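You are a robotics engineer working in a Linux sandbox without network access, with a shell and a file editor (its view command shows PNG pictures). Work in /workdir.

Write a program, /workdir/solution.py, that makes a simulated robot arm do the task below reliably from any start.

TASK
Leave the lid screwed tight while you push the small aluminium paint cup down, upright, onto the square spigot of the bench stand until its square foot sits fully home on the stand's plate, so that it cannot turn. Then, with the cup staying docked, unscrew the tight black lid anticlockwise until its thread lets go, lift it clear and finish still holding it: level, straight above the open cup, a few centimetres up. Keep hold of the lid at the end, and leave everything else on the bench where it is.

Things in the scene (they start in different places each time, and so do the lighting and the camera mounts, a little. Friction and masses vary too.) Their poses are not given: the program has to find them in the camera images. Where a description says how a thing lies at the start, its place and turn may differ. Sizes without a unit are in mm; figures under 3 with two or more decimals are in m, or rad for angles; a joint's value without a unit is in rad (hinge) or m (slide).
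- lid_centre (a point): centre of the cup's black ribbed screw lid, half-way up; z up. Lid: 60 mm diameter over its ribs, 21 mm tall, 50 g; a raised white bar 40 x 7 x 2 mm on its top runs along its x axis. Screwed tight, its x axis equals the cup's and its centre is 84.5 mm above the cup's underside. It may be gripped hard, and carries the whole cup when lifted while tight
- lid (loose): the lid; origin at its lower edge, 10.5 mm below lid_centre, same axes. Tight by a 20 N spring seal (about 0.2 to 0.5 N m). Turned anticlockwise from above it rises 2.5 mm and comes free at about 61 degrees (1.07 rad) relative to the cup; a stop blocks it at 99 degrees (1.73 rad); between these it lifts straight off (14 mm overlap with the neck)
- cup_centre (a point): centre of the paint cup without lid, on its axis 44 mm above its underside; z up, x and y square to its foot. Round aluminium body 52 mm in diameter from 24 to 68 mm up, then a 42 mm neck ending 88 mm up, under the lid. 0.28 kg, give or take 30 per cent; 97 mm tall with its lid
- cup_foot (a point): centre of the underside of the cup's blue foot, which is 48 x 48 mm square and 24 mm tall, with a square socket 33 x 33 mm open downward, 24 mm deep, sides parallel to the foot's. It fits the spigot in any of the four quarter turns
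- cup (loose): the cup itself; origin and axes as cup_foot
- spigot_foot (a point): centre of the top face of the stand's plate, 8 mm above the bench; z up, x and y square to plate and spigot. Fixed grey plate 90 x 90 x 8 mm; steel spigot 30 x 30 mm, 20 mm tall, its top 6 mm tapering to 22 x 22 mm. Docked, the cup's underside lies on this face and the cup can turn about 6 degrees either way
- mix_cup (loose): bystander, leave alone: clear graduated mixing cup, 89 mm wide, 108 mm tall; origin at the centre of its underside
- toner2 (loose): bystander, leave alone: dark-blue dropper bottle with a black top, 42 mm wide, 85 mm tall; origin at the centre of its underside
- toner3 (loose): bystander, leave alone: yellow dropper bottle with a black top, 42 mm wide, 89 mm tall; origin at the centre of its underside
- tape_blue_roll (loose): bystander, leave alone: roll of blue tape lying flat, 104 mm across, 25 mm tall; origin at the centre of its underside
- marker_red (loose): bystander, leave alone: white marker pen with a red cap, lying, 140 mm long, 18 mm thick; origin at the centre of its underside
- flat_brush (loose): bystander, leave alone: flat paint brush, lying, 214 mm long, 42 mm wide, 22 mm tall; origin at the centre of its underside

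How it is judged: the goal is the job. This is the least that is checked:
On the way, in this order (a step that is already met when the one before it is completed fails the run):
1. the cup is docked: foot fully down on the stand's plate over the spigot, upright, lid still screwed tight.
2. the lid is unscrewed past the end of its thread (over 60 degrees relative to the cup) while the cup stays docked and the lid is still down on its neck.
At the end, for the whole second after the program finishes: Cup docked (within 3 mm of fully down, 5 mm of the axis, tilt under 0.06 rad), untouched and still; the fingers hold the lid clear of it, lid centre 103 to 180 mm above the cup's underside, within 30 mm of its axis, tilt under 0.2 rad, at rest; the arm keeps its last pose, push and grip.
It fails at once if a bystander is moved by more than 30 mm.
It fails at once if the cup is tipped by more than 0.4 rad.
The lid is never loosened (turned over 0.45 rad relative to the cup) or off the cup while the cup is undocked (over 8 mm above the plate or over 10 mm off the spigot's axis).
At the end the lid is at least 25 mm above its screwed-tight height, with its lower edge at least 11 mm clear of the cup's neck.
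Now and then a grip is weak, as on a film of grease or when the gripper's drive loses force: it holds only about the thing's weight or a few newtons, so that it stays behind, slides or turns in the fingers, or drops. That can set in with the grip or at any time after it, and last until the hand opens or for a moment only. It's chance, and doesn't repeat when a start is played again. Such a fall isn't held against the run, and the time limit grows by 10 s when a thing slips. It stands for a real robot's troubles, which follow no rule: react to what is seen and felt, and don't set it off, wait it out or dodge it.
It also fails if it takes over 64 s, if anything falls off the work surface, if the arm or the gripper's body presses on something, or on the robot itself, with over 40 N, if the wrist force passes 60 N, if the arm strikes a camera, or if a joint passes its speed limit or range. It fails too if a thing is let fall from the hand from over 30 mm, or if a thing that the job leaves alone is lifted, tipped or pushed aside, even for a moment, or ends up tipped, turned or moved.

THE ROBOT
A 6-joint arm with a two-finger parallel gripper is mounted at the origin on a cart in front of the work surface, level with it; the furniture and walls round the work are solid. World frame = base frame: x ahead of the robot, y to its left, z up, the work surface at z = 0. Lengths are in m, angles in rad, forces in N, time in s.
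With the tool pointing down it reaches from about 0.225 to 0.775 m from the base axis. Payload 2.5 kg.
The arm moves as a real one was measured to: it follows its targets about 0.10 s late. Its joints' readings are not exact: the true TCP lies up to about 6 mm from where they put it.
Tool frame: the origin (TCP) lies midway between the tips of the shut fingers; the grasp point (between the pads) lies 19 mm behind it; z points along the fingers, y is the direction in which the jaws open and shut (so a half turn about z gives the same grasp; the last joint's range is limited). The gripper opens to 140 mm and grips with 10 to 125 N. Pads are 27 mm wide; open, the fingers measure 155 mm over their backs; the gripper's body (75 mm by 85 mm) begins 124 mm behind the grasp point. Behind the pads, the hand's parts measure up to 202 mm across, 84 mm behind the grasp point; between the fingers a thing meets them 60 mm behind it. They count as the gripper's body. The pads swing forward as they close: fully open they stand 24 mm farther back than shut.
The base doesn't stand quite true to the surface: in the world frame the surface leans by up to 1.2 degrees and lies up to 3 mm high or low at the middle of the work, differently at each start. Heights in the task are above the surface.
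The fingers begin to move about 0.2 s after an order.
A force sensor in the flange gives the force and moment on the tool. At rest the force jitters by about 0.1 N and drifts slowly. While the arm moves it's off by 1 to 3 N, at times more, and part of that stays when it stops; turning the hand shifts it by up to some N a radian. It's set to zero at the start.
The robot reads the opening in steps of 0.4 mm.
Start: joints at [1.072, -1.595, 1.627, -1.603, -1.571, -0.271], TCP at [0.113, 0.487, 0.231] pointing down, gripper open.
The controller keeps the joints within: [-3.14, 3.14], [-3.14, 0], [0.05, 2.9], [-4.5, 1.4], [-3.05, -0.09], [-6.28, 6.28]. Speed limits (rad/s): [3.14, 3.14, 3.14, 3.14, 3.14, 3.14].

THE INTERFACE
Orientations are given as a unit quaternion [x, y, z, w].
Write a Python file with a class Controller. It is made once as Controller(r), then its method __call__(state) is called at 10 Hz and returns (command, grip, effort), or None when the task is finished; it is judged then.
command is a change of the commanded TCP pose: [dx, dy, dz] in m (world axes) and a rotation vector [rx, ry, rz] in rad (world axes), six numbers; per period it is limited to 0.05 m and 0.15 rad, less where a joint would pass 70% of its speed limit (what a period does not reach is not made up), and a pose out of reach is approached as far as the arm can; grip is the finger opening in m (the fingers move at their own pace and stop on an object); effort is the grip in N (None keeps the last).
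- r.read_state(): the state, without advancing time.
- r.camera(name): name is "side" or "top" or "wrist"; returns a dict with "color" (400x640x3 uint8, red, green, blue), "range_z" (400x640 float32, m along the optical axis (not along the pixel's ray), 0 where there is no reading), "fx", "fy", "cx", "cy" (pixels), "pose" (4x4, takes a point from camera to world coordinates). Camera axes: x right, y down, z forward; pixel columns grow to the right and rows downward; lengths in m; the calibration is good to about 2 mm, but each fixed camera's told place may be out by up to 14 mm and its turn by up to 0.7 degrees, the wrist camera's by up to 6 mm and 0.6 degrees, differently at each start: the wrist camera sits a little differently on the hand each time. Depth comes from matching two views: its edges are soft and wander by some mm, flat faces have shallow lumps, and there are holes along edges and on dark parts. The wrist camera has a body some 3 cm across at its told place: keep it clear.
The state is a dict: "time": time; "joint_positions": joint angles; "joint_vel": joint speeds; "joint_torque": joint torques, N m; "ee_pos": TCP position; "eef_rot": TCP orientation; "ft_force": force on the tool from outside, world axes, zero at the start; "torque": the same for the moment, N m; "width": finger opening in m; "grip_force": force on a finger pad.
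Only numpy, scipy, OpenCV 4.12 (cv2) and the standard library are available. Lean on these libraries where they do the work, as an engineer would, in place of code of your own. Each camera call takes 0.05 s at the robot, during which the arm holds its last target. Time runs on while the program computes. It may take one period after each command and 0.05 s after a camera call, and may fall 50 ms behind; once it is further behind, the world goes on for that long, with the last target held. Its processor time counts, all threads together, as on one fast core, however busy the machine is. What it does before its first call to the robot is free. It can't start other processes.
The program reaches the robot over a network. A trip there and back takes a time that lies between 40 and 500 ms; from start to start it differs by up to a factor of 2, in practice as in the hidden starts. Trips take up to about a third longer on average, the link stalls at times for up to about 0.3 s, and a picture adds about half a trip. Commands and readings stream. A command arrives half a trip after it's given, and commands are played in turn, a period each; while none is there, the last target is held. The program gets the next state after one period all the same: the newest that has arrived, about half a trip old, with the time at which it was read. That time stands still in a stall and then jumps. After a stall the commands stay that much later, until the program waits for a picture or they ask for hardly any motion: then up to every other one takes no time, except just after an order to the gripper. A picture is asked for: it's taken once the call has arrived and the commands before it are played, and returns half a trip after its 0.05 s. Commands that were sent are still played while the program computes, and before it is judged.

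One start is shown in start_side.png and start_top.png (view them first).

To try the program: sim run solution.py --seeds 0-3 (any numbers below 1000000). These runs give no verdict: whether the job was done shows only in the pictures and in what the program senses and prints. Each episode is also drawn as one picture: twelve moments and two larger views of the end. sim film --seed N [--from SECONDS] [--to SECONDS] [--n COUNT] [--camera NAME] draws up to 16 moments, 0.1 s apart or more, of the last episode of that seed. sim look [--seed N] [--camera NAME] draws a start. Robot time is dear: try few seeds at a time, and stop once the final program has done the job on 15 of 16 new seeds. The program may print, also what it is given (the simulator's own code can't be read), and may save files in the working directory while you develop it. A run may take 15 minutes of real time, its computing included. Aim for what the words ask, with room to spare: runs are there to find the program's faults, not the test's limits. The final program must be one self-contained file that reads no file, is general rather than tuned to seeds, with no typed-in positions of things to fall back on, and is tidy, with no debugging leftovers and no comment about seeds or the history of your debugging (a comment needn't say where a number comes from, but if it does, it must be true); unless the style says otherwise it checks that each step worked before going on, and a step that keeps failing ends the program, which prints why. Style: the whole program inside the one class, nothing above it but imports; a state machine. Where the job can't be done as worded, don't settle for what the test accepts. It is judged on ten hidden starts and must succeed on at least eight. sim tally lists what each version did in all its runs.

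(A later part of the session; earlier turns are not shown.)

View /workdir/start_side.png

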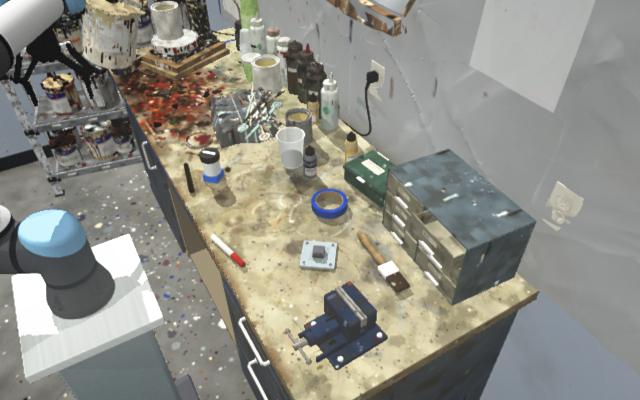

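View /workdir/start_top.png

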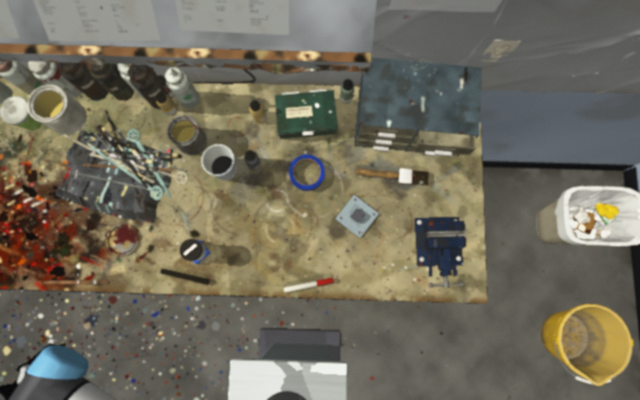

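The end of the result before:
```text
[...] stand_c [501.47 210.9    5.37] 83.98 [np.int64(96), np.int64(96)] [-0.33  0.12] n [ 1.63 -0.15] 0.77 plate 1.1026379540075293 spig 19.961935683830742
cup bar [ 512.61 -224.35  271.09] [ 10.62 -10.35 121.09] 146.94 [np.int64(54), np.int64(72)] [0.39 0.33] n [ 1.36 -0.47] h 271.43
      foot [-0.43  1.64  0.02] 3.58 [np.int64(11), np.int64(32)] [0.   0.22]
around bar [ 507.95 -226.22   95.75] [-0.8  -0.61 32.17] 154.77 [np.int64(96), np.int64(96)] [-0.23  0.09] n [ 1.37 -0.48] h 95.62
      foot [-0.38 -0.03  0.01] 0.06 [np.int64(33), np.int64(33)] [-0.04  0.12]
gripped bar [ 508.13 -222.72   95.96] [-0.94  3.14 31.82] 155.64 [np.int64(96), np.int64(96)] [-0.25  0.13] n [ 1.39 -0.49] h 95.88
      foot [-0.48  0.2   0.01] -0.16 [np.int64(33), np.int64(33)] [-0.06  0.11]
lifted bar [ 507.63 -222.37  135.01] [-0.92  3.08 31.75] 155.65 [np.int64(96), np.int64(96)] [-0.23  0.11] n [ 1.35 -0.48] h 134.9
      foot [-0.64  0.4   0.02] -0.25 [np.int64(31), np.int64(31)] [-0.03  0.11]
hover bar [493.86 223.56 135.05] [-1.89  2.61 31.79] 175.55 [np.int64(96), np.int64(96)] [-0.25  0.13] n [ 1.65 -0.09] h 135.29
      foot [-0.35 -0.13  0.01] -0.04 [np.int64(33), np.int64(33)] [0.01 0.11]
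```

```bash
cd /workdir; cat > solution.py <<'E'
from collections import Counter
from types import SimpleNamespace

import cv2
import numpy as np
from scipy.ndimage import gaussian_filter1d
from scipy.optimize import least_squares
from scipy.spatial import cKDTree
from scipy.spatial.transform import Rotation


class Controller:
    """Docks the paint cup on the stand, unscrews its lid and holds the lid above it.

    A state machine. Each state is a generator that yields one command per period and
    returns the name of the next state. Undisturbed, the states run in this order:

        survey, measure_stand, find_lid, grasp, lift_cup, carry, align, insert,
        check_dock, unscrew, check_turn, lift_lid, confirm

    After a slip, set_down and release lead back to find_lid.
    """

    # The parts (m, rad).
    PLATE = (0.090, 0.090, 0.008)
    FOOT = (0.048, 0.048, 0.024)
    BAR = (0.040, 0.007, 0.002)
    SPIGOT_WIDTH = 0.030
    SPIGOT_HEIGHT = 0.020
    BODY_RADIUS = 0.026
    BODY_TOP = 0.068
    LID_RADIUS = 0.030
    LID_HEIGHT = 0.021
    LID_TOP = 0.095         # flat top of the tight lid above the cup's underside
    THREAD_TURN = 1.07
    THREAD_RISE = 0.0025
    STOP_TURN = 1.73
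    PLAY = 0.10             # how far the docked cup turns either way

    # How the job is done (m, rad, N).
    LOOK_HEIGHT = 0.15      # TCP above the bench for pictures and empty moves
    CARRY_HEIGHT = 0.042    # foot above the plate: clears the spigot even after sliding
    GRIP_DEPTH = 0.027      # TCP below the lid's top
    FINAL_TOP = 0.140       # lid's top above the plate at the end
    WIDE = 0.14
    OPEN = 0.082
    EFFORT = 80.0
    SEATING_FORCE = 10.0
    MAX_TRIES = 4

    def __init__(self, r):
        self.robot = r
        self.states = {state.__name__: state for state in (
            self.survey, self.measure_stand, self.find_lid, self.grasp, self.lift_cup,
            self.carry, self.align, self.insert, self.check_dock, self.unscrew,
            self.check_turn, self.lift_lid, self.confirm, self.set_down, self.release)}
        self.name = "survey"
        self.steps = self.survey()
        self.failures = Counter()
        self.state = None
        self.pos = self.rot = None      # commanded TCP pose
        self.opening = self.WIDE
        self.mount_fix = np.eye(4)      # correction to the wrist camera's told pose
        self.bench = None               # plane z = a x + b y + c
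        self.obstacles = None           # k-d tree of tall things seen from above
        self.stand = None               # centre of the plate's top face, normal, yaw
        self.lid = None                 # centre of the lid's top face, normal, yaw
        self.lid_guess = None
        self.grip_depth = self.GRIP_DEPTH
        self.dock_yaw = None            # the docked cup's x axis, in the middle of its play
        self.turned = 0.0               # lid relative to cup
        self.play_left = self.PLAY
        self.lid_free = False

    def __call__(self, state):
        self.state = state
        if self.pos is None:
            self.pos, self.rot = np.array(state["ee_pos"]), Rotation.from_quat(state["eef_rot"])
        while self.name in self.states:
            try:
                return next(self.steps), self.opening, self.EFFORT
            except StopIteration as end:
                self.name = end.value
                if self.name in self.states:
                    self.steps = self.states[self.name]()
        return None

    def retry(self, why, then):
        """The state to go to after a failed step; the program ends if it keeps failing."""
        self.failures[why] += 1
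        if self.failures[why] >= self.MAX_TRIES:
            print(f"Giving up in {self.name}: {why}, {self.MAX_TRIES} times.")
            return "failed"
        print(f"{self.state['time']:.1f} s, {self.name}: {why}; going to {then}.")
        return then

    # ------------------------------------------------------------------ states

    def survey(self):
        """Find the stand, the cup and the tall things round them from the top camera."""
        yield from self.wait(1)
        cam = self.robot.camera("top")
        points = self.cloud(cam)
        points = points[(points[:, 0] > 0.25) & (np.hypot(*points[:, :2].T) < 0.85)]
        self.bench = self.fit_bench(points[::7], (0.02, 0.01, 0.005))
        stand, cup = self.match_parts(cam)
        if min(stand.score, cup.score) < 0.6:
            return self.retry("the stand or the cup is not in view", "survey")
        height = points[:, 2] - self.bench_z(points)
        apart = np.hypot(*(points - cup.centre)[:, :2].T) > 0.05
        self.obstacles = cKDTree(points[(height > 0.045) & (height < 0.25) & apart, :2])
        self.stand, self.lid_guess = stand, cup.centre
        return "measure_stand"

    def measure_stand(self):
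        """See the plate with the hand turned two ways, which also calibrates the wrist camera."""
        guess = self.stand.centre
        views = []
        for turn in (0.75, -0.75):
            yield from self.hover(guess, self.azimuth(guess) + turn)
            cam = yield from self.picture()
            plate = self.see_plate(cam)
            if plate is None:
                return self.retry("the plate's outline does not fit", "measure_stand")
            views.append((cam["pose"], plate))
        self.calibrate(*views)
        shift = self.stand.centre - guess
        self.obstacles = cKDTree(self.obstacles.data + shift[:2])
        self.lid_guess = self.lid_guess + shift
        self.bench[2] += self.stand.centre[2] - self.PLATE[2] - self.bench_z(self.stand.centre)
        return "find_lid"

    def find_lid(self):
        """Measure the lid from straight above it."""
        why = "the lid is not in view"
        yaw = self.grasp_yaw(self.lid_guess) + 1.0 * self.failures[why]
        yield from self.hover(self.lid_guess, yaw)
        self.lid = self.see_lid((yield from self.picture()))
        if self.lid is None:
            return self.retry(why, "find_lid")
        off = np.linalg.norm((self.lid.centre - self.lid_guess)[:2])
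        self.lid_guess = self.lid.centre
        if off > 0.03:
            return self.retry("the lid is not where it was expected", "find_lid")
        if self.angle(self.lid.up, self.stand.up) > 0.5:
            return self.retry("the lid lies too steeply to be grasped", "find_lid")
        return "grasp"

    def grasp(self):
        """Close the fingers on the lid's rim."""
        lid = self.lid
        room = lid.centre[2] - self.bench_z(lid.centre) - 0.005
        self.grip_depth = min(self.GRIP_DEPTH, room)
        rot = self.hand_rot(self.grasp_yaw(lid.centre), lid.up)
        self.opening = self.OPEN
        yield from self.move(lid.centre + 0.02 * lid.up, rot)
        yield from self.move(lid.centre - self.grip_depth * lid.up, rot, speed=0.1)
        yield from self.wait(2)
        self.opening = 0.0
        yield from self.wait(20, until=self.grip_is_firm)
        yield from self.wait(1)
        if not self.holding():
            return self.retry("the fingers missed the lid", "release")
        if self.lid_free:
            return "lift_lid"
        if self.dock_yaw is not None:
            return "check_turn"
        return "check_dock" if self.is_docked(lid) else "lift_cup"

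    def lift_cup(self):
        """Lift the cup by its lid and see that it came along."""
        rise = self.CARRY_HEIGHT + self.PLATE[2] + self.LID_TOP
        rise -= self.lid.centre[2] - self.bench_z(self.lid.centre)
        yield from self.move(self.pos + max(rise, 0.01) * self.stand.up, self.rot, speed=0.1)
        self.lid = self.see_lid((yield from self.picture()))
        if self.slipped():
            return self.retry("the cup slipped as it was lifted", "set_down")
        return "carry"

    def carry(self):
        """Take the cup over the spigot, turned square to it."""
        cup = self.cup_under(self.lid)
        quarters = self.stand.yaw + np.pi / 2 * np.arange(4)
        goals = [self.hand_pose_for(cup, self.CARRY_HEIGHT, yaw) for yaw in quarters]
        pos, rot = min(goals, key=lambda goal: self.dock_cost(self.yaw_of(goal[1])))
        bend = self.detour(self.pos, pos)
        yield from self.move(pos, rot, speed=0.18, spin=1.0, bend=bend,
                             until=lambda: not self.holding())
        if not self.holding():
            self.lid_guess = np.array(self.state["ee_pos"])
            return self.retry("the cup dropped on the way", "release")
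        return "align"

    def align(self):
        """Measure the foot in the hand and bring it to just above the spigot."""
        cam = yield from self.picture()
        self.lid = self.see_lid(cam)
        if not self.in_hand():
            self.lid_guess = self.pos if self.lid is None else self.lid.centre
            return self.retry("the cup dropped over the stand", "release")
        cup = self.cup_under(self.lid, cam)
        if cup is None:
            return self.retry("the cup's foot is not in view", "align")
        yaw = self.square_to_stand(cup.yaw)
        above = self.height(cup.centre)
        start = self.SPIGOT_HEIGHT + 0.003
        pos, rot = self.hand_pose_for(cup, max(above, start), yaw)
        if np.linalg.norm(pos - self.pos) > 0.002:
            yield from self.move(pos, rot, speed=0.05)
        yield from self.move(pos - max(above - start, 0) * self.stand.up, rot, speed=0.06)
        return "insert"

    def insert(self):
        """Push the cup down the spigot until the plate pushes back."""
        yield from self.press(self.SPIGOT_HEIGHT + 0.003 + 0.004)
        return "check_dock"

    def check_dock(self):
        """The cup must be upright and fully down, and the grip still good for turning."""
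        self.lid = self.see_lid((yield from self.picture()))
        if self.lid is not None and self.is_docked(self.lid):
            self.dock_yaw = self.square_to_stand(self.lid.yaw)
            self.play_left = self.PLAY - (self.lid.yaw - self.dock_yaw)
            if self.slipped():
                return self.retry("the cup slid in the fingers", "release")
            return "unscrew"
        if self.slipped():
            return self.retry("the cup slipped before it was home", "release")
        return self.retry("the foot stuck on the spigot", "lift_cup")

    def unscrew(self):
        """Turn the lid about its axis to half-way between thread end and stop, rising with it."""
        goal = (self.THREAD_TURN + self.STOP_TURN) / 2
        play = max(self.play_left, 0.0) if goal > self.turned else 0.0
        total = goal - self.turned + play
        pos, rot, pivot, up = self.pos, self.rot, self.lid.centre, self.stand.up
        force, torque = self.state["ft_force"], self.state["torque"]
        for share in self.ramp(abs(total) / 0.9):
            turn = Rotation.from_rotvec(share * total * up)
            lid_turn = self.turned + max(share * total - play, 0.0)
            rise = self.thread_rise(lid_turn) - self.thread_rise(self.turned)
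            yield self.step(pivot + turn.apply(pos - pivot) + rise * up, turn * rot)
            if (np.linalg.norm(self.state["ft_force"] - force) > 35
                    or abs((self.state["torque"] - torque) @ up) > 2.0):
                break
        return "check_turn"

    def check_turn(self):
        """Read the lid's turn on the cup from the white bar and the blue foot."""
        cam = yield from self.picture()
        self.lid = self.see_lid(cam)
        if self.lid is None:
            return self.retry("the lid is not in view after turning", "release")
        foot = self.see_foot(cam, self.stand.centre, self.stand.up, self.dock_yaw)
        if foot is None or not self.is_docked(self.lid, self.THREAD_RISE):
            return self.retry("the cup is not seen docked under the lid", "release")
        fresh_grip = self.failures["turns"] == 0
        self.turned = self.wrap(self.lid.yaw - foot.yaw - 1.0, np.pi) + 1.0
        self.play_left = self.PLAY - (foot.yaw - self.dock_yaw)
        return "lift_lid"
E
echo
```

```bash
cd /workdir; python3 - <<'E'
s=open('solution.py').read()
s=s[:s.index("    def find_lid(self):")]
s=s.replace("""        self.lid_free = False
""","""        self.lid_free = False           # the lid has been seen past the end of its thread
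""").replace("""    EFFORT = 80.0
    SEATING_FORCE = 10.0
""","""    EFFORT = 80.0
    SEATING_FORCE = 8.0
    HAND_TURN = -0.75       # favoured hand yaw from the arm's plane, leaving room to unscrew
""").replace("""        self.play_left = self.PLAY
""","""        self.play_left = self.PLAY      # the cup's free turn before the spigot holds it
""").replace("for turn in (0.75, -0.75):","for turn in (-self.HAND_TURN, self.HAND_TURN):")
s+='''    def find_lid(self):
        """Measure the lid from straight above it."""
        unseen = "the lid is not in view"
        yaw = self.grasp_yaw(self.lid_guess) + 0.8 * self.failures[unseen]
        yield from self.hover(self.lid_guess, yaw)
        self.lid = self.see_lid((yield from self.picture()))
        if self.lid is None:
            return self.retry(unseen, "find_lid")
        off = np.linalg.norm((self.lid.centre - self.lid_guess)[:2])
        self.lid_guess = self.lid.centre
        if off > 0.03:
            return self.retry("the lid is not where it was expected", "find_lid")
        if self.angle(self.lid.up, self.stand.up) > 0.5:
            return self.retry("the lid lies too steeply to be grasped", "find_lid")
        return "grasp"

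    def grasp(self):
        """Close the fingers on the lid's rim."""
        lid = self.lid
        self.grip_depth = min(self.GRIP_DEPTH, lid.centre[2] - self.bench_z(lid.centre) - 0.005)
        rot = self.hand_rot(self.grasp_yaw(lid.centre), lid.up)
        self.opening = self.OPEN
        yield from self.move(lid.centre + 0.025 * lid.up, rot)
        yield from self.wait(10, until=lambda: self.state["width"] < self.OPEN + 0.03)
        yield from self.move(lid.centre - self.grip_depth * lid.up, rot, speed=0.1)
        yield from self.wait(2)
        self.opening = 0.0
        yield from self.wait(15, until=self.grip_is_firm)
        yield from self.wait(1)
        if not (self.holding() and self.grip_is_firm()):
            return self.retry("the fingers have no firm hold of the lid", "release")
        if self.is_docked(lid):
            return "check_dock"
        if self.lid_free:
            return "lift_lid"
        return "lift_cup" if self.dock_yaw is None else "check_dock"

    def lift_cup(self):
        """Lift the cup by its lid and see that it came along."""
        rise = self.PLATE[2] + self.CARRY_HEIGHT + self.LID_TOP
        rise -= self.lid.centre[2] - self.bench_z(self.lid.centre)
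        yield from self.move(self.pos + max(rise, 0.01) * self.stand.up, self.rot, speed=0.1)
        self.lid = self.see_lid((yield from self.picture()))
        if not self.in_hand():
            return self.retry("the cup stayed behind", "release")
        if self.slipped() and self.off_axis(self.lid.centre) > self.PLATE[0]:
            return self.retry("the cup slid as it was lifted", "set_down")
        return "carry"

    def carry(self):
        """Take the cup over the spigot, turned square to it."""
        cup = self.cup_under(self.lid)
        goals = [self.hand_pose_for(cup, self.CARRY_HEIGHT, self.stand.yaw + k * np.pi / 2)
                 for k in range(4)]
        pos, rot = min(goals, key=lambda goal: self.yaw_cost(goal[0], self.yaw_of(goal[1])))
        yield from self.move(pos, rot, speed=0.18, spin=1.0, bend=self.detour(self.pos, pos),
                             until=lambda: not self.holding())
        if not self.holding():
            self.lid_guess = np.array(self.state["ee_pos"])
            return self.retry("the cup dropped on the way", "release")
        return "align"

    def align(self):
        """Measure the foot in the hand and bring it to just above the spigot."""
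        cam = yield from self.picture()
        self.lid = self.see_lid(cam)
        self.lid_guess = self.pos
        if not self.in_hand():
            return self.retry("the cup dropped by the stand", "release")
        cup = self.cup_under(self.lid)
        foot = self.see_foot(cam, cup)
        if foot is None:
            return self.retry("the cup's foot is not in view", "align")
        axis = self.lid.centre - foot.centre
        cup.up = axis / np.linalg.norm(axis)
        cup.centre = self.lid.centre - self.LID_TOP * cup.up
        above = self.height(cup.centre)
        entry = self.SPIGOT_HEIGHT + 0.003
        pos, rot = self.hand_pose_for(cup, max(above, entry), self.square_to_stand(cup.yaw))
        if np.linalg.norm(pos - self.pos) > 0.002:
            yield from self.move(pos, rot, speed=0.05)
        yield from self.move(pos - max(above - entry, 0.0) * self.stand.up, rot, speed=0.06)
        return "insert"

    def insert(self):
        """Push the cup down the spigot until the plate pushes back."""
        yield from self.press(self.SPIGOT_HEIGHT + 0.003)
        return "check_dock"

    def check_dock(self):
        """The cup must be upright and fully down, and the grip still good for turning."""
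        cam = yield from self.picture()
        self.lid = self.see_lid(cam)
        if self.lid is None or not self.is_docked(self.lid):
            if self.slipped() or self.dock_yaw is not None:
                return self.retry("the cup is not seen docked", "release")
            return self.retry("the foot stuck on the spigot", "lift_cup")
        if self.dock_yaw is None:
            self.dock_yaw = self.square_to_stand(self.lid.yaw)
        if self.slipped():
            return self.retry("the docked cup slid in the fingers", "release")
        if not self.read_turn(cam):
            return self.retry("the foot is not seen square on the plate", "check_dock")
        return "lift_lid" if self.thread_is_free() else "unscrew"

    def unscrew(self):
        """Turn the lid about its axis to half-way between thread end and stop, rising with it."""
        goal = (self.THREAD_TURN + self.STOP_TURN) / 2
        play = self.play_left if goal > self.turned else 0.0
        total = goal - self.turned + play
        pos, rot, pivot, up = self.pos, self.rot, self.lid.centre, self.stand.up
        force, torque = self.state["ft_force"], self.state["torque"]
        for share in self.ramp(abs(total) / 0.9):
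            turn = Rotation.from_rotvec(share * total * up)
            turned = self.turned + max(share * total - play, 0.0)
            rise = self.thread_rise(turned) - self.thread_rise(self.turned)
            yield self.step(pivot + turn.apply(pos - pivot) + rise * up, turn * rot)
            if (np.linalg.norm(self.state["ft_force"] - force) > 35.0
                    or abs((self.state["torque"] - torque) @ up) > 2.0):
                break
        return "check_turn"

    def check_turn(self):
        """The lid must have turned past the end of its thread, with the cup still docked."""
        cam = yield from self.picture()
        self.lid = self.see_lid(cam)
        if self.lid is None or not self.is_docked(self.lid) or not self.read_turn(cam):
            return self.retry("the cup is not seen docked after turning", "release")
        if not self.thread_is_free() or self.slipped():
            return self.retry("the lid slipped while it was turned", "release")
        return "lift_lid"

    def lift_lid(self):
        """Draw the lid straight off the neck, then hold it level above the cup."""
        self.lid_free = True
        up = self.stand.up
        pos, rot = self.hand_pose_for(self.lid, self.FINAL_TOP, self.lid.yaw)
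        rise = self.FINAL_TOP - self.height(self.lid.centre)
        yield from self.move(self.pos + rise * up, self.rot, speed=max(rise / 1.2, 0.03))
        yield from self.move(pos, rot, speed=0.15, bend=self.detour(self.pos, pos))
        self.lid_guess = self.pos
        return "confirm"

    def confirm(self):
        """The lid must be held firmly above the cup, and the cup still be on the plate."""
        cam = yield from self.picture()
        self.lid = self.see_lid(cam)
        if not self.in_hand():
            return self.retry("the lid did not stay in the fingers", "release")
        if (self.off_axis(self.lid.centre) > 0.01
                or self.angle(self.lid.up, self.stand.up) > 0.1):
            return self.retry("the lid is not level above the cup", "lift_lid")
        if self.slipped():
            return self.retry("the lid slid in the fingers", "set_down")
        if self.see_docked_foot(cam) is None:
            return self.retry("the cup is not seen on the plate under the lid", "set_down")
        print(f"Done at {self.state['time']:.1f} s: the cup is docked and the lid held above it.")
        return "done"

    def set_down(self):
        """Put back what the hand holds, the cup on the bench or the lid on the neck."""
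        centre, up = self.lid.centre, self.stand.up
        if self.lid_free:
            gap = self.height(centre) - self.LID_TOP - self.THREAD_RISE
            slow = 0.018
            over = self.stand.centre + self.height(centre) * up
            yield from self.move(self.pos + over - centre, self.rot, speed=0.05)
        else:
            gap = centre[2] - self.bench_z(centre) - self.LID_TOP
            slow = 0.010
        fast = max(gap - slow, 0.0)
        yield from self.move(self.pos - fast * up, self.rot, speed=0.06)
        yield from self.press(gap - fast)
        return "release"

    def release(self):
        """Open the fingers, to look again and take a new grip."""
        self.opening = self.OPEN
        yield from self.wait(15, until=lambda: self.state["width"] > self.OPEN - 0.004)
        if self.state["width"] < self.OPEN - 0.004:
            return self.retry("the fingers do not open", "release")
        return "find_lid"

    # ------------------------------------------------------------------ checks

    def holding(self):
        return 0.046 < self.state["width"] < 0.066

    def grip_is_firm(self):
        return self.state["grip_force"] > 0.6 * self.EFFORT

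    def lid_shift(self):
        """Where the lid is in the hand, from where it was gripped, in tool axes."""
        hand = Rotation.from_quat(self.state["eef_rot"])
        return hand.inv().apply(self.lid.centre - self.state["ee_pos"]) + [0, 0, self.grip_depth]

    def in_hand(self):
        if self.lid is None or not self.holding():
            return False
        shift = self.lid_shift()
        return np.linalg.norm(shift[:2]) < 0.02 and shift[2] < self.grip_depth

    def slipped(self):
        return not (self.in_hand() and self.grip_is_firm()
                    and np.linalg.norm(self.lid_shift()) < 0.0035)

    def is_docked(self, lid):
        """Whether the lid is where the docked cup's neck would hold it."""
        rise = 0.0 if self.dock_yaw is None else self.THREAD_RISE
        return (self.height(lid.centre) < self.LID_TOP + rise + 0.0025
                and self.height(lid.centre) > self.LID_TOP - 0.004
                and self.off_axis(lid.centre) < 0.005
                and self.angle(lid.up, self.stand.up) < 0.08)

    def read_turn(self, cam):
        """Read the lid's turn on the docked cup from the white bar and the blue foot."""
        foot = self.see_docked_foot(cam)
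        if foot is None:
            return False
        self.turned = self.wrap(self.lid.yaw - foot.yaw - 1.0, np.pi) + 1.0
        self.play_left = max(self.PLAY - (foot.yaw - self.dock_yaw), 0.0)
        return True

    def thread_is_free(self):
        return self.THREAD_TURN + 0.15 < self.turned < self.STOP_TURN - 0.1

    def thread_rise(self, turned):
        return self.THREAD_RISE * np.clip(turned / self.THREAD_TURN, 0.0, 1.0)

    # ------------------------------------------------------------------ motion

    def step(self, pos, rot):
        """The command that takes the commanded pose to the given one."""
        command = np.r_[pos - self.pos, (rot * self.rot.inv()).as_rotvec()]
        self.pos, self.rot = pos, rot
        return command

    def wait(self, periods, until=None):
        for _ in range(periods):
            if until is not None and until():
                return
            yield np.zeros(6)

    @staticmethod
    def ramp(seconds):
        """Shares of a smooth move, one a period; at its top speed it would take `seconds`."""
        periods = int(np.ceil(15 * seconds))
        t = np.arange(1, periods + 1) / max(periods, 1)
        return t * t * (3 - 2 * t)

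    def move(self, pos, rot, speed=0.35, spin=1.4, bend=0.0, until=None):
        """Move smoothly, bowed by `bend` half-way, never winding the wrist past half a turn."""
        pos0, rot0 = self.pos, self.rot
        yaw0, yaw1 = (self.azimuth(p) + self.wrap(self.yaw_of(r) - self.azimuth(p))
                      for p, r in ((pos0, rot0), (pos, rot)))
        tilt = (rot * (Rotation.from_euler("z", yaw1 - yaw0) * rot0).inv()).as_rotvec()
        length = np.linalg.norm(pos - pos0) + np.linalg.norm(bend)
        angle = abs(yaw1 - yaw0) + np.linalg.norm(tilt)
        for s in self.ramp(max(length / speed, angle / spin)):
            if until is not None and until():
                return
            turn = Rotation.from_rotvec(s * tilt) * Rotation.from_euler("z", s * (yaw1 - yaw0))
            yield self.step(pos0 + s * (pos - pos0) + 4 * s * (1 - s) * bend, turn * rot0)

    def hover(self, point, yaw):
        """Go up to the height for pictures, then across to above the point."""
        rise = self.bench_z(self.pos) + self.LOOK_HEIGHT - self.pos[2]
        if rise > 0.01:
            yield from self.move(self.pos - rise * self.rot.apply([0, 0, 1]), self.rot, speed=0.15)
        self.opening = self.WIDE
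        pos = np.r_[point[:2], self.bench_z(point) + self.LOOK_HEIGHT]
        yield from self.move(pos, self.hand_rot(yaw, self.stand.up))

    def press(self, gap):
        """Feel down to a seat expected `gap` below, and end resting lightly on it.

        The command never leads the arm by more than 3 mm, which bounds the force however
        late the readings come. Sideways, the hand gives way to what it feels.
        """
        up = self.stand.up
        yield from self.wait(8, until=lambda: np.linalg.norm(self.state["ee_pos"] - self.pos) < 0.001)
        yield from self.wait(1)
        free = np.array(self.state["ft_force"])
        seat = self.pos @ up - gap
        floor = seat - 0.004
        blocked = 0
        for _ in range(100):
            force = self.state["ft_force"] - free
            level = self.state["ee_pos"] @ up
            blocked = blocked + 1 if force @ up > self.SEATING_FORCE else 0
            if blocked >= (1 if level < seat + 0.003 else 8) or level < floor + 0.0005:
                break
            aim = self.pos @ up
            stride = min(0.001 if aim > seat + 0.002 else 0.0004, aim - floor, aim - level + 0.003)
            side = force - (force @ up) * up
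            give = 1.5e-5 * side * max(1 - 2.0 / (np.linalg.norm(side) + 1e-9), 0.0)
            yield self.step(self.pos - (0.0 if blocked else max(stride, 0.0)) * up + give, self.rot)
        yield self.step(self.pos + (level - 0.0004 - self.pos @ up) * up, self.rot)

    # ------------------------------------------------------------------ planning

    def clearance(self, points):
        return self.obstacles.query(points[..., :2].reshape(-1, 2), distance_upper_bound=0.1)[0].min()

    def yaw_cost(self, centre, yaw):
        """How badly a hand yaw crowds the fingers (through the unscrewing, if at the stand)."""
        sweep = self.STOP_TURN if self.off_axis(centre) < 0.01 else 0.0
        yaws = yaw + np.linspace(0, sweep, 9)
        across = np.c_[-np.sin(yaws), np.cos(yaws)]
        fingers = centre[:2] + np.multiply.outer([-0.07, -0.055, -0.04, 0.04, 0.055, 0.07], across)
        crowding = max(0.04 - self.clearance(fingers), 0.0)
        return 100 * crowding + 0.3 * abs(self.wrap(yaw - self.azimuth(centre) - self.HAND_TURN))

    def grasp_yaw(self, centre):
        yaws = self.azimuth(centre) + self.HAND_TURN + np.linspace(-np.pi / 2, np.pi / 2, 19)
        return min(yaws, key=lambda yaw: self.yaw_cost(centre, yaw))

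    def detour(self, start, end):
        """The least sideways bow that keeps the carried cup clear of tall things."""
        side = np.cross([0, 0, 1], end - start)
        s = np.linspace(0.1, 0.9, 25)[:, None]
        bends = [share * side for share in np.linspace(-0.4, 0.4, 17)]

        def cost(bend):
            path = start + s * (end - start) + 4 * s * (1 - s) * bend
            return 10 * max(0.07 - self.clearance(path), 0.0) + np.linalg.norm(bend)
        return min(bends, key=cost)

    def cup_under(self, lid):
        return self.part(lid.centre - self.LID_TOP * lid.up, lid.up, lid.yaw)

    def square_to_stand(self, yaw):
        return yaw - self.wrap(yaw - self.stand.yaw, np.pi / 2)

    def hand_pose_for(self, held, height, yaw):
        """The hand pose that puts a held part upright on the spigot's axis at a height."""
        turn = self.frame(self.stand.up, yaw) * self.frame(held.up, held.yaw).inv()
        goal = self.stand.centre + height * self.stand.up
        return goal + turn.apply(self.pos - held.centre), turn * self.rot

    # ------------------------------------------------------------------ vision

    def picture(self):
        """A wrist picture taken at rest, with the camera's pose corrected."""
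        yield from self.wait(3)
        cam = dict(self.robot.camera("wrist"))
        cam["pose"] = cam["pose"] @ self.mount_fix
        self.state = self.robot.read_state()
        return cam

    def match_parts(self, cam):
        """Rough poses of the stand and the lid, by template matching on plan views."""
        cell = 0.003
        x, y = np.meshgrid(np.arange(0.25, 0.8, cell), np.arange(-0.5, 0.5, cell), indexing="ij")
        ground = np.dstack([x, y, self.bench_z(np.dstack([x, y]))])
        grey = cam["color"].mean(2, dtype=np.float32)

        def level_with(points):
            depth = self.sample(cam, cam["range_z"], points, cv2.INTER_NEAREST)
            expected = (points - cam["pose"][:3, 3]) @ cam["pose"][:3, 2]
            return np.where(depth > 0, np.abs(depth - expected) < 0.015, 0.5).astype(np.float32)

        def axes(half, yaw):
            a, b = np.mgrid[-half:half + 1, -half:half + 1] * cell
            return np.abs([a * np.cos(yaw) + b * np.sin(yaw), b * np.cos(yaw) - a * np.sin(yaw)])

        def match(image, template):
            score = cv2.matchTemplate(image, template.astype(np.float32), cv2.TM_CCOEFF_NORMED)
            return np.pad(score, len(template) // 2)

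        def best(scores, yaws, points):
            k, i, j = np.unravel_index(np.argmax(scores), np.shape(scores))
            found = self.part(points[i, j], np.array([0.0, 0.0, 1.0]), yaws[k])
            found.score = scores[k][i, j]
            return found

        points = ground + [0, 0, self.PLATE[2]]
        tint, light = self.sample(cam, self.tint(cam), points), self.sample(cam, grey, points)
        low = np.minimum(cv2.blur(level_with(points), (25, 25)) / 0.7, 1.0)
        yaws = np.radians(np.arange(0, 90, 10))
        stand = best([low * (2 * match(tint, axes(22, yaw).max(0) < self.PLATE[0] / 2)
                             + match(light, axes(10, yaw).max(0) > self.SPIGOT_WIDTH / 2)) / 3
                      for yaw in yaws], yaws, points)

        points = ground + [0, 0, self.LID_TOP]
        light = self.sample(cam, grey, points)
        disc = match(level_with(points), np.hypot(*axes(15, 0.0)) < self.LID_RADIUS)
        yaws = np.radians(np.arange(0, 180, 15))
        bars = [(a < self.BAR[0] / 2) & (b < 0.005) for a, b in (axes(7, yaw) for yaw in yaws)]
        return stand, best([(disc + match(light, bar)) / 2 for bar in bars], yaws, points)

    def see_plate(self, cam):
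        """The plate's top face, starting from the rough pose."""
        points = self.cloud(cam, 2)
        guess = self.stand.centre
        radius = np.hypot(*(points - guess)[:, :2].T)
        plane = self.fit_bench(points[(radius > 0.07) & (radius < 0.2)], (0.02, 0.008, 0.004, 0.002))
        up = self.normal(plane)
        start = self.part(np.r_[guess[:2], plane @ [*guess[:2], 1] + self.PLATE[2]], up, self.stand.yaw)
        plate = self.fit_box(cam, np.clip(self.tint(cam), -0.2, 0.05), start, self.PLATE,
                             (0.03, 0.01, 0.003, 0.003))
        radius = np.hypot(*(points - plate.centre)[:, :2].T)
        heights = (points[(radius > 0.026) & (radius < 0.038)] - plate.centre) @ up
        heights = heights[np.abs(heights) < 0.005]
        if plate.support < 60 or len(heights) < 50:
            return None
        plate.centre = plate.centre + np.median(heights) * up
        return plate

    def calibrate(self, first, second):
        """Correct the camera's tilt and place on the hand so that two views of the plate agree."""
        (pose_a, a), (pose_b, b) = first, second
        turn = pose_b[:3, :3] @ pose_a[:3, :3].T
        spread = (np.eye(3) - turn)[:2, :2]
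        lean = np.r_[np.linalg.solve(spread, (a.up - b.up)[:2]), 0.0]
        tilt = np.cross(lean, [0, 0, 1])
        centre_a, centre_b = (pose[:3, 3] + Rotation.from_rotvec(w).apply(plate.centre - pose[:3, 3])
                              for pose, plate, w in ((pose_a, a, tilt), (pose_b, b, turn @ tilt)))
        shift = np.r_[np.linalg.solve(spread, (centre_a - centre_b)[:2]), 0.0]
        fixed = pose_a.copy()
        fixed[:3, :3] = Rotation.from_rotvec(tilt).as_matrix() @ pose_a[:3, :3]
        fixed[:3, 3] -= shift
        self.mount_fix = self.mount_fix @ np.linalg.inv(pose_a) @ fixed
        self.stand = self.part((centre_a - shift + centre_b - turn @ shift) / 2,
                               Rotation.from_rotvec(tilt).apply(a.up),
                               a.yaw + self.wrap(b.yaw - a.yaw, np.pi / 2) / 2)

    def see_lid(self, cam):
        """The lid's top face, found by its white bar on black; None if it is not in view."""
        light = np.log(cam["color"].mean(2, dtype=np.float32) + 10)
        relief = cv2.morphologyEx(light, cv2.MORPH_TOPHAT, np.ones((21, 21), np.uint8))
        count, labels, stats, _ = cv2.connectedComponentsWithStats((relief > 0.65).astype(np.uint8))
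        points = self.cloud(cam, 2)
        lids = [self.lid_from_blob(cam, light, points, labels == k)
                for k in range(1, count) if 100 < stats[k, cv2.CC_STAT_AREA] < 2000]
        return max((lid for lid in lids if lid is not None), key=lambda lid: lid.support, default=None)

    def lid_from_blob(self, cam, light, points, blob):
        """The lid, if this bright blob is the size of its bar and lies on a dark disc."""
        v, u = np.nonzero(blob)
        depth = cam["range_z"][v, u]
        if np.count_nonzero(depth) < 30:
            return None
        bar = self.unproject(cam, u, v, np.full(len(u), np.median(depth[depth > 0])))
        centre = bar.mean(0)
        variances, directions = np.linalg.eigh(np.cov(bar[:, :2].T))
        width, length = np.sqrt(12 * np.maximum(variances, 0))
        if not (0.032 < length < 0.048 and 0.004 < width < 0.011):
            return None
        around = np.linspace(0, 2 * np.pi, 36, endpoint=False)[:, None]
        ring = centre + 0.025 * np.dstack([np.cos(around), np.sin(around), 0 * around])
        if np.percentile(self.sample(cam, light, ring), 80) > np.median(light[v, u]) - 0.6:
            return None
        along = directions[:, 1]
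        near = points - centre
        near = near[(np.hypot(*near[:, :2].T) < 0.025) & (np.abs(near[:, 2]) < 0.015)
                    & (np.abs(near[:, :2] @ [-along[1], along[0]]) > 0.007)]
        if len(near) < 40:
            return None
        design = np.c_[near[:, :2], np.ones(len(near))]
        plane = least_squares(lambda p: design @ p - near[:, 2], np.zeros(3), jac=lambda p: design,
                              loss="soft_l1", f_scale=0.001, gtol=1e-12).x
        up = self.normal(plane)
        if self.angle(up, self.stand.up) < 0.06:    # too small a tilt for the depth to tell
            up = self.stand.up
        start = self.part(centre + [0, 0, plane[2]] + self.BAR[2] * up, up, np.arctan2(along[1], along[0]))
        lid = self.fit_box(cam, light, start, self.BAR, (0.003, 0.002, 0.002))
        lid.centre = lid.centre - self.BAR[2] * up
        return lid if lid.support >= 60 else None

    def see_foot(self, cam, cup):
        """The top face of the foot, from the blue edges that the lid and body leave in view."""
        eye = cam["pose"][:3, 3]
        discs = [(self.lid.centre - drop * self.lid.up, self.LID_RADIUS) for drop in (0, self.LID_HEIGHT)]
        discs += [(cup.centre + z * cup.up, self.BODY_RADIUS)
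                  for z in np.linspace(self.FOOT[2], self.BODY_TOP, 3)]

        def in_view(points):
            rays = points - eye
            return np.all([np.linalg.norm(eye - centre + rays * ((centre - eye) @ cup.up / (rays @ cup.up))[:, None],
                                          axis=1) > radius + 0.0015 for centre, radius in discs], axis=0)

        start = self.part(cup.centre + self.FOOT[2] * cup.up, cup.up, cup.yaw)
        foot = self.fit_box(cam, np.clip(self.tint(cam), 0.05, 0.25), start, self.FOOT,
                            (0.006, 0.003, 0.002), in_view)
        return foot if foot.support >= 15 else None

    def see_docked_foot(self, cam):
        """The foot, if it is seen where and as the spigot would hold it."""
        foot = self.see_foot(cam, self.part(self.stand.centre, self.stand.up, self.dock_yaw))
        if foot is None or self.off_axis(foot.centre) > 0.004 or abs(foot.yaw - self.dock_yaw) > 2 * self.PLAY:
            return None
        return foot

    def fit_box(self, cam, image, start, size, reaches, in_view=None):
        """Slide and turn a box until its outline lies where `image` falls off outwards.

        The pose is that of the box's top face. Edges are sought within each of `reaches` in
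        turn. The result's `support` counts the outline points, of 96, that lie on an edge.
        """
        centre, up, yaw = start.centre, start.up, start.yaw
        outward = np.repeat([[1.0, 0, 0], [0, 1, 0], [-1, 0, 0], [0, -1, 0]], 24, axis=0)
        spots = np.tile(np.linspace(-0.85, 0.85, 24), 4)[:, None]
        rim = (outward + spots * np.cross([0, 0, 1], outward)) * size / 2
        lever = size[0] / 2
        # Unknowns: two shifts, the turn times the lever, and an even swelling of the outline.
        design = np.c_[outward[:, :2], np.cross(rim, outward)[:, 2] / lever, np.ones(len(rim))]
        prior = np.array([0.1, 0.1, 0.1, 0.1 if in_view is None else 3.0])
        support = 0
        for reach in reaches:
            frame = self.frame(up, yaw)
            normals, points = frame.apply(outward), centre + frame.apply(rim)
            facing = np.sum((cam["pose"][:3, 3] - points) * normals, axis=1) > 0
            points = points - np.outer(facing, size[2] * up)    # there the lower edge is the outline
            offsets = np.linspace(-reach, reach, 41)
            profiles = self.sample(cam, image, points[:, None] + offsets[:, None] * normals[:, None])
            fall = -gaussian_filter1d(profiles, max(0.012 / reach, 1.0), axis=1, order=1, mode="nearest")
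            peak = fall.max(1)
            close = np.abs(offsets - offsets[fall.argmax(1), None]) < 0.002
            weights = np.maximum(fall - peak[:, None] / 2, 0) * close
            use = (peak > 1e-4) & (True if in_view is None else in_view(points))
            if use.sum() < 8:
                support = 0
                break
            use &= peak > 0.4 * np.percentile(peak[use], 70)
            edges, rows = 1000 * (weights[use] @ offsets) / weights[use].sum(1), design[use]
            system, wanted = np.vstack([rows, np.diag(prior)]), np.r_[edges, np.zeros(4)]
            mm = least_squares(lambda x: system @ x - wanted, np.zeros(4), jac=lambda x: system,
                               loss="cauchy", f_scale=max(0.3, 100 * reach)).x
            centre = centre + frame.apply([mm[0], mm[1], 0]) / 1000
            yaw += mm[2] / 1000 / lever
            support = np.count_nonzero(np.abs(rows @ mm - edges) < 0.7) if abs(mm[3]) < 1.5 else 0
        box = self.part(centre, up, yaw)
        box.support = support
        return box

    @staticmethod
    def tint(cam):
        """Blue against red, which shadows leave unchanged: bench < plate < foot."""
        rgb = cam["color"].astype(np.float32)
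        return (rgb[..., 2] - rgb[..., 0]) / (rgb.sum(2) + 20)

    @staticmethod
    def unproject(cam, u, v, depth):
        local = np.c_[(u - cam["cx"]) / cam["fx"] * depth, (v - cam["cy"]) / cam["fy"] * depth, depth]
        return local @ cam["pose"][:3, :3].T + cam["pose"][:3, 3]

    def cloud(self, cam, stride=1):
        v, u = stride * np.array(np.nonzero(cam["range_z"][::stride, ::stride]))
        return self.unproject(cam, u, v, cam["range_z"][v, u])

    @staticmethod
    def sample(cam, image, points, interpolation=cv2.INTER_LINEAR):
        """The image's values where a grid of world points appears in it."""
        local = (points - cam["pose"][:3, 3]) @ cam["pose"][:3, :3]
        pixels = local[..., :2] / local[..., 2:] * [cam["fx"], cam["fy"]] + [cam["cx"], cam["cy"]]
        return cv2.remap(image, pixels.astype(np.float32), None, interpolation,
                         borderMode=cv2.BORDER_REPLICATE)

    @staticmethod
    def fit_bench(points, bands):
        """The plane z = a x + b y + c through the points in ever narrower bands round it."""
        design, z = np.c_[points[:, :2], np.ones(len(points))], points[:, 2]
        plane = np.array([0, 0, np.median(z[np.abs(z) < 0.04])])
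        for band in bands:
            near = np.abs(z - design @ plane) < band
            plane = np.linalg.lstsq(design[near], z[near], rcond=None)[0]
        return plane

    # ------------------------------------------------------------------ geometry

    @staticmethod
    def part(centre, up, yaw):
        return SimpleNamespace(centre=centre, up=up, yaw=yaw)

    def bench_z(self, point):
        return point[..., :2] @ self.bench[:2] + self.bench[2]

    def height(self, point):
        """Height above the stand's plate."""
        return (point - self.stand.centre) @ self.stand.up

    def off_axis(self, point):
        """Distance from the spigot's axis."""
        return np.linalg.norm(np.cross(point - self.stand.centre, self.stand.up))

    @staticmethod
    def frame(up, yaw):
        return Rotation.align_vectors([up], [[0, 0, 1]])[0] * Rotation.from_euler("z", yaw)

    def hand_rot(self, yaw, up):
        return self.frame(up, yaw) * Rotation.from_euler("x", np.pi)

    @staticmethod
    def yaw_of(rot):
        x, y, _ = rot.apply([1, 0, 0])
        return np.arctan2(y, x)

    @staticmethod
    def azimuth(point):
        return np.arctan2(point[1], point[0])

    @staticmethod
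    def normal(plane):
        return np.r_[-plane[:2], 1] / np.linalg.norm(np.r_[plane[:2], 1])

    @staticmethod
    def angle(a, b):
        return np.arccos(np.clip(a @ b, -1, 1))

    @staticmethod
    def wrap(angle, period=2 * np.pi):
        return (angle + period / 2) % period - period / 2
'''
s=s.replace("""        self.bench[2] += self.stand.centre[2] - self.PLATE[2] - self.bench_z(self.stand.centre)
""","""        slope = -self.stand.up[:2] / self.stand.up[2]
        self.bench = np.r_[slope, self.stand.centre[2] - self.PLATE[2] - slope @ self.stand.centre[:2]]
""")
open('solution.py','w').write(s)
E
cat > off.py <<'E'
import glob,pickle,time,numpy as np
from solution import Controller
np.set_printoptions(suppress=True,precision=2)
for f in sorted(glob.glob('data/p0*')):
    c=Controller(None); cam=pickle.load(open(f,'rb'))['top']
    p=c.cloud(cam); p=p[(p[:,0]>.25)&(np.hypot(*p[:,:2].T)<.85)]; c.bench=c.fit_bench(p[::7],(.02,.01,.005))
    a,b=c.match_parts(cam); print(a.centre*1000,round(a.score,2),b.centre*1000,round(b.score,2))
for fn,st in zip(sorted(glob.glob('data/p1*')),([0.496,-0.04,0.349],[0.496,0.221,1.396])):
    log,pics=pickle.load(open(fn,'rb')); c=Controller(None); c.stand=c.part(np.r_[st[:2],0.008],np.array([0,0,1.]),st[2])
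    v=[(p[1]['pose'],c.see_plate(p[1])) for p in pics[:2]]; c.calibrate(*v); print(c.stand)
    for t,cam,s,p,q in pics[2:]:
        cam['pose']=cam['pose']@c.mount_fix; c.state=s
        t0=time.process_time()
        if t=='stand_c': print(c.see_plate(cam))
        c.lid=l=c.see_lid(cam); dt=time.process_time()-t0
        if l is None: print(t,None); continue
        f=c.see_foot(cam,c.cup_under(l))
        print(t,l.centre*1000,l.support,np.degrees(l.up[:2]),c.lid_shift()*1000,f and ((f.centre-l.centre+.071*l.up)*1000,f.support),round(dt,3))
E
python3 off.py
```

```text
[499.  -41.   14.3] 0.93 [577.   175.   103.72] 0.85
[559.    -2.     5.14] 0.93 [ 544.   -200.     92.32] 0.88
[535.  184.    3.9] 0.94 [ 400.   -224.     84.45] 0.83
[529.   199.    11.64] 0.92 [523.   -59.    93.98] 0.85
[ 457.  -230.    12.9] 0.92 [538.    76.   106.01] 0.85
[ 538.   -128.     10.34] 0.94 [607.  112.   96.4] 0.87
[616.    73.     8.65] 0.92 [ 607.   -206.     97.89] 0.83
[487.   -86.    12.27] 0.93 [586.   208.    97.02] 0.84
[439.   -65.    -1.37] 0.94 [526.   112.    83.84] 0.86
[499.   223.    10.16] 0.93 [ 502.   -215.     93.51] 0.82
namespace(centre=array([ 0.49, -0.04,  0.01]), up=array([ 0.01, -0.02,  1.  ]), yaw=np.float64(0.3440164477789581))
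namespace(centre=array([ 0.49, -0.04,  0.01]), up=array([ 0.01, -0.02,  1.  ]), yaw=np.float64(0.3430306362787609), support=np.int64(96))
stand_c [560.06 180.22  99.16] 72 [ 0.45 -0.99] [  64.05 -220.23   77.82] (array([-0.11, -0.4 , -0.01]), np.int64(47)) 0.271
cup [564.24 177.43  98.14] 96 [ 0.45 -0.99] [-12.76  -1.41  78.86] (array([-0.37, -0.38, -0.  ]), np.int64(34)) 0.212
around [564.28 177.46  98.11] 96 [ 0.45 -0.99] [ 2.99 -1.44 -2.33] (array([-0.38, -0.31, -0.  ]), np.int64(31)) 0.152
gripped [564.58 176.01  97.89] 96 [ 0.45 -0.99] [ 3.01  0.11 -1.53] (array([-0.58, -0.35, -0.  ]), np.int64(31)) 0.158
lifted [564.04 175.91 136.81] 96 [ 0.45 -0.99] [ 3.01  0.1  -1.43] (array([-0.75, -0.84, -0.01]), np.int64(30)) 0.167
hover [498.25 -38.31 136.9 ] 96 [ 0.45 -0.99] [ 2.95  0.13 -1.46] (array([-0.92, -1.48, -0.02]), np.int64(27)) 0.138
namespace(centre=array([0.5 , 0.21, 0.01]), up=array([ 0.03, -0.  ,  1.  ]), yaw=np.float64(1.466039823704719))
namespace(centre=array([0.5 , 0.21, 0.01]), up=array([ 0.03, -0.  ,  1.  ]), yaw=np.float64(1.4656583957885876), support=np.int64(96))
stand_c None
cup [ 510.76 -228.98   92.92] 96 [ 1.49 -0.04] [ 8.77 14.98 84.07] (array([-0.07,  0.39,  0.  ]), np.int64(17)) 0.145
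around [ 510.42 -229.41   93.3 ] 96 [ 1.49 -0.04] [ 1.67  3.8  -2.71] (array([ 0.06,  0.51, -0.  ]), np.int64(34)) 0.132
gripped [ 510.47 -225.89   93.19] 96 [ 1.49 -0.04] [ 1.43  0.06 -2.05] (array([-0.05,  0.7 ,  0.  ]), np.int64(34)) 0.118
lifted [ 509.98 -225.55  132.23] 96 [ 1.49 -0.04] [ 1.41  0.07 -1.97] (array([-0.12,  0.94,  0.  ]), np.int64(34)) 0.139
hover [497.11 221.39 132.21] 96 [ 1.49 -0.04] [ 1.4   0.05 -1.95] (array([-0.23, -0.09,  0.01]), np.int64(34)) 0.137
```

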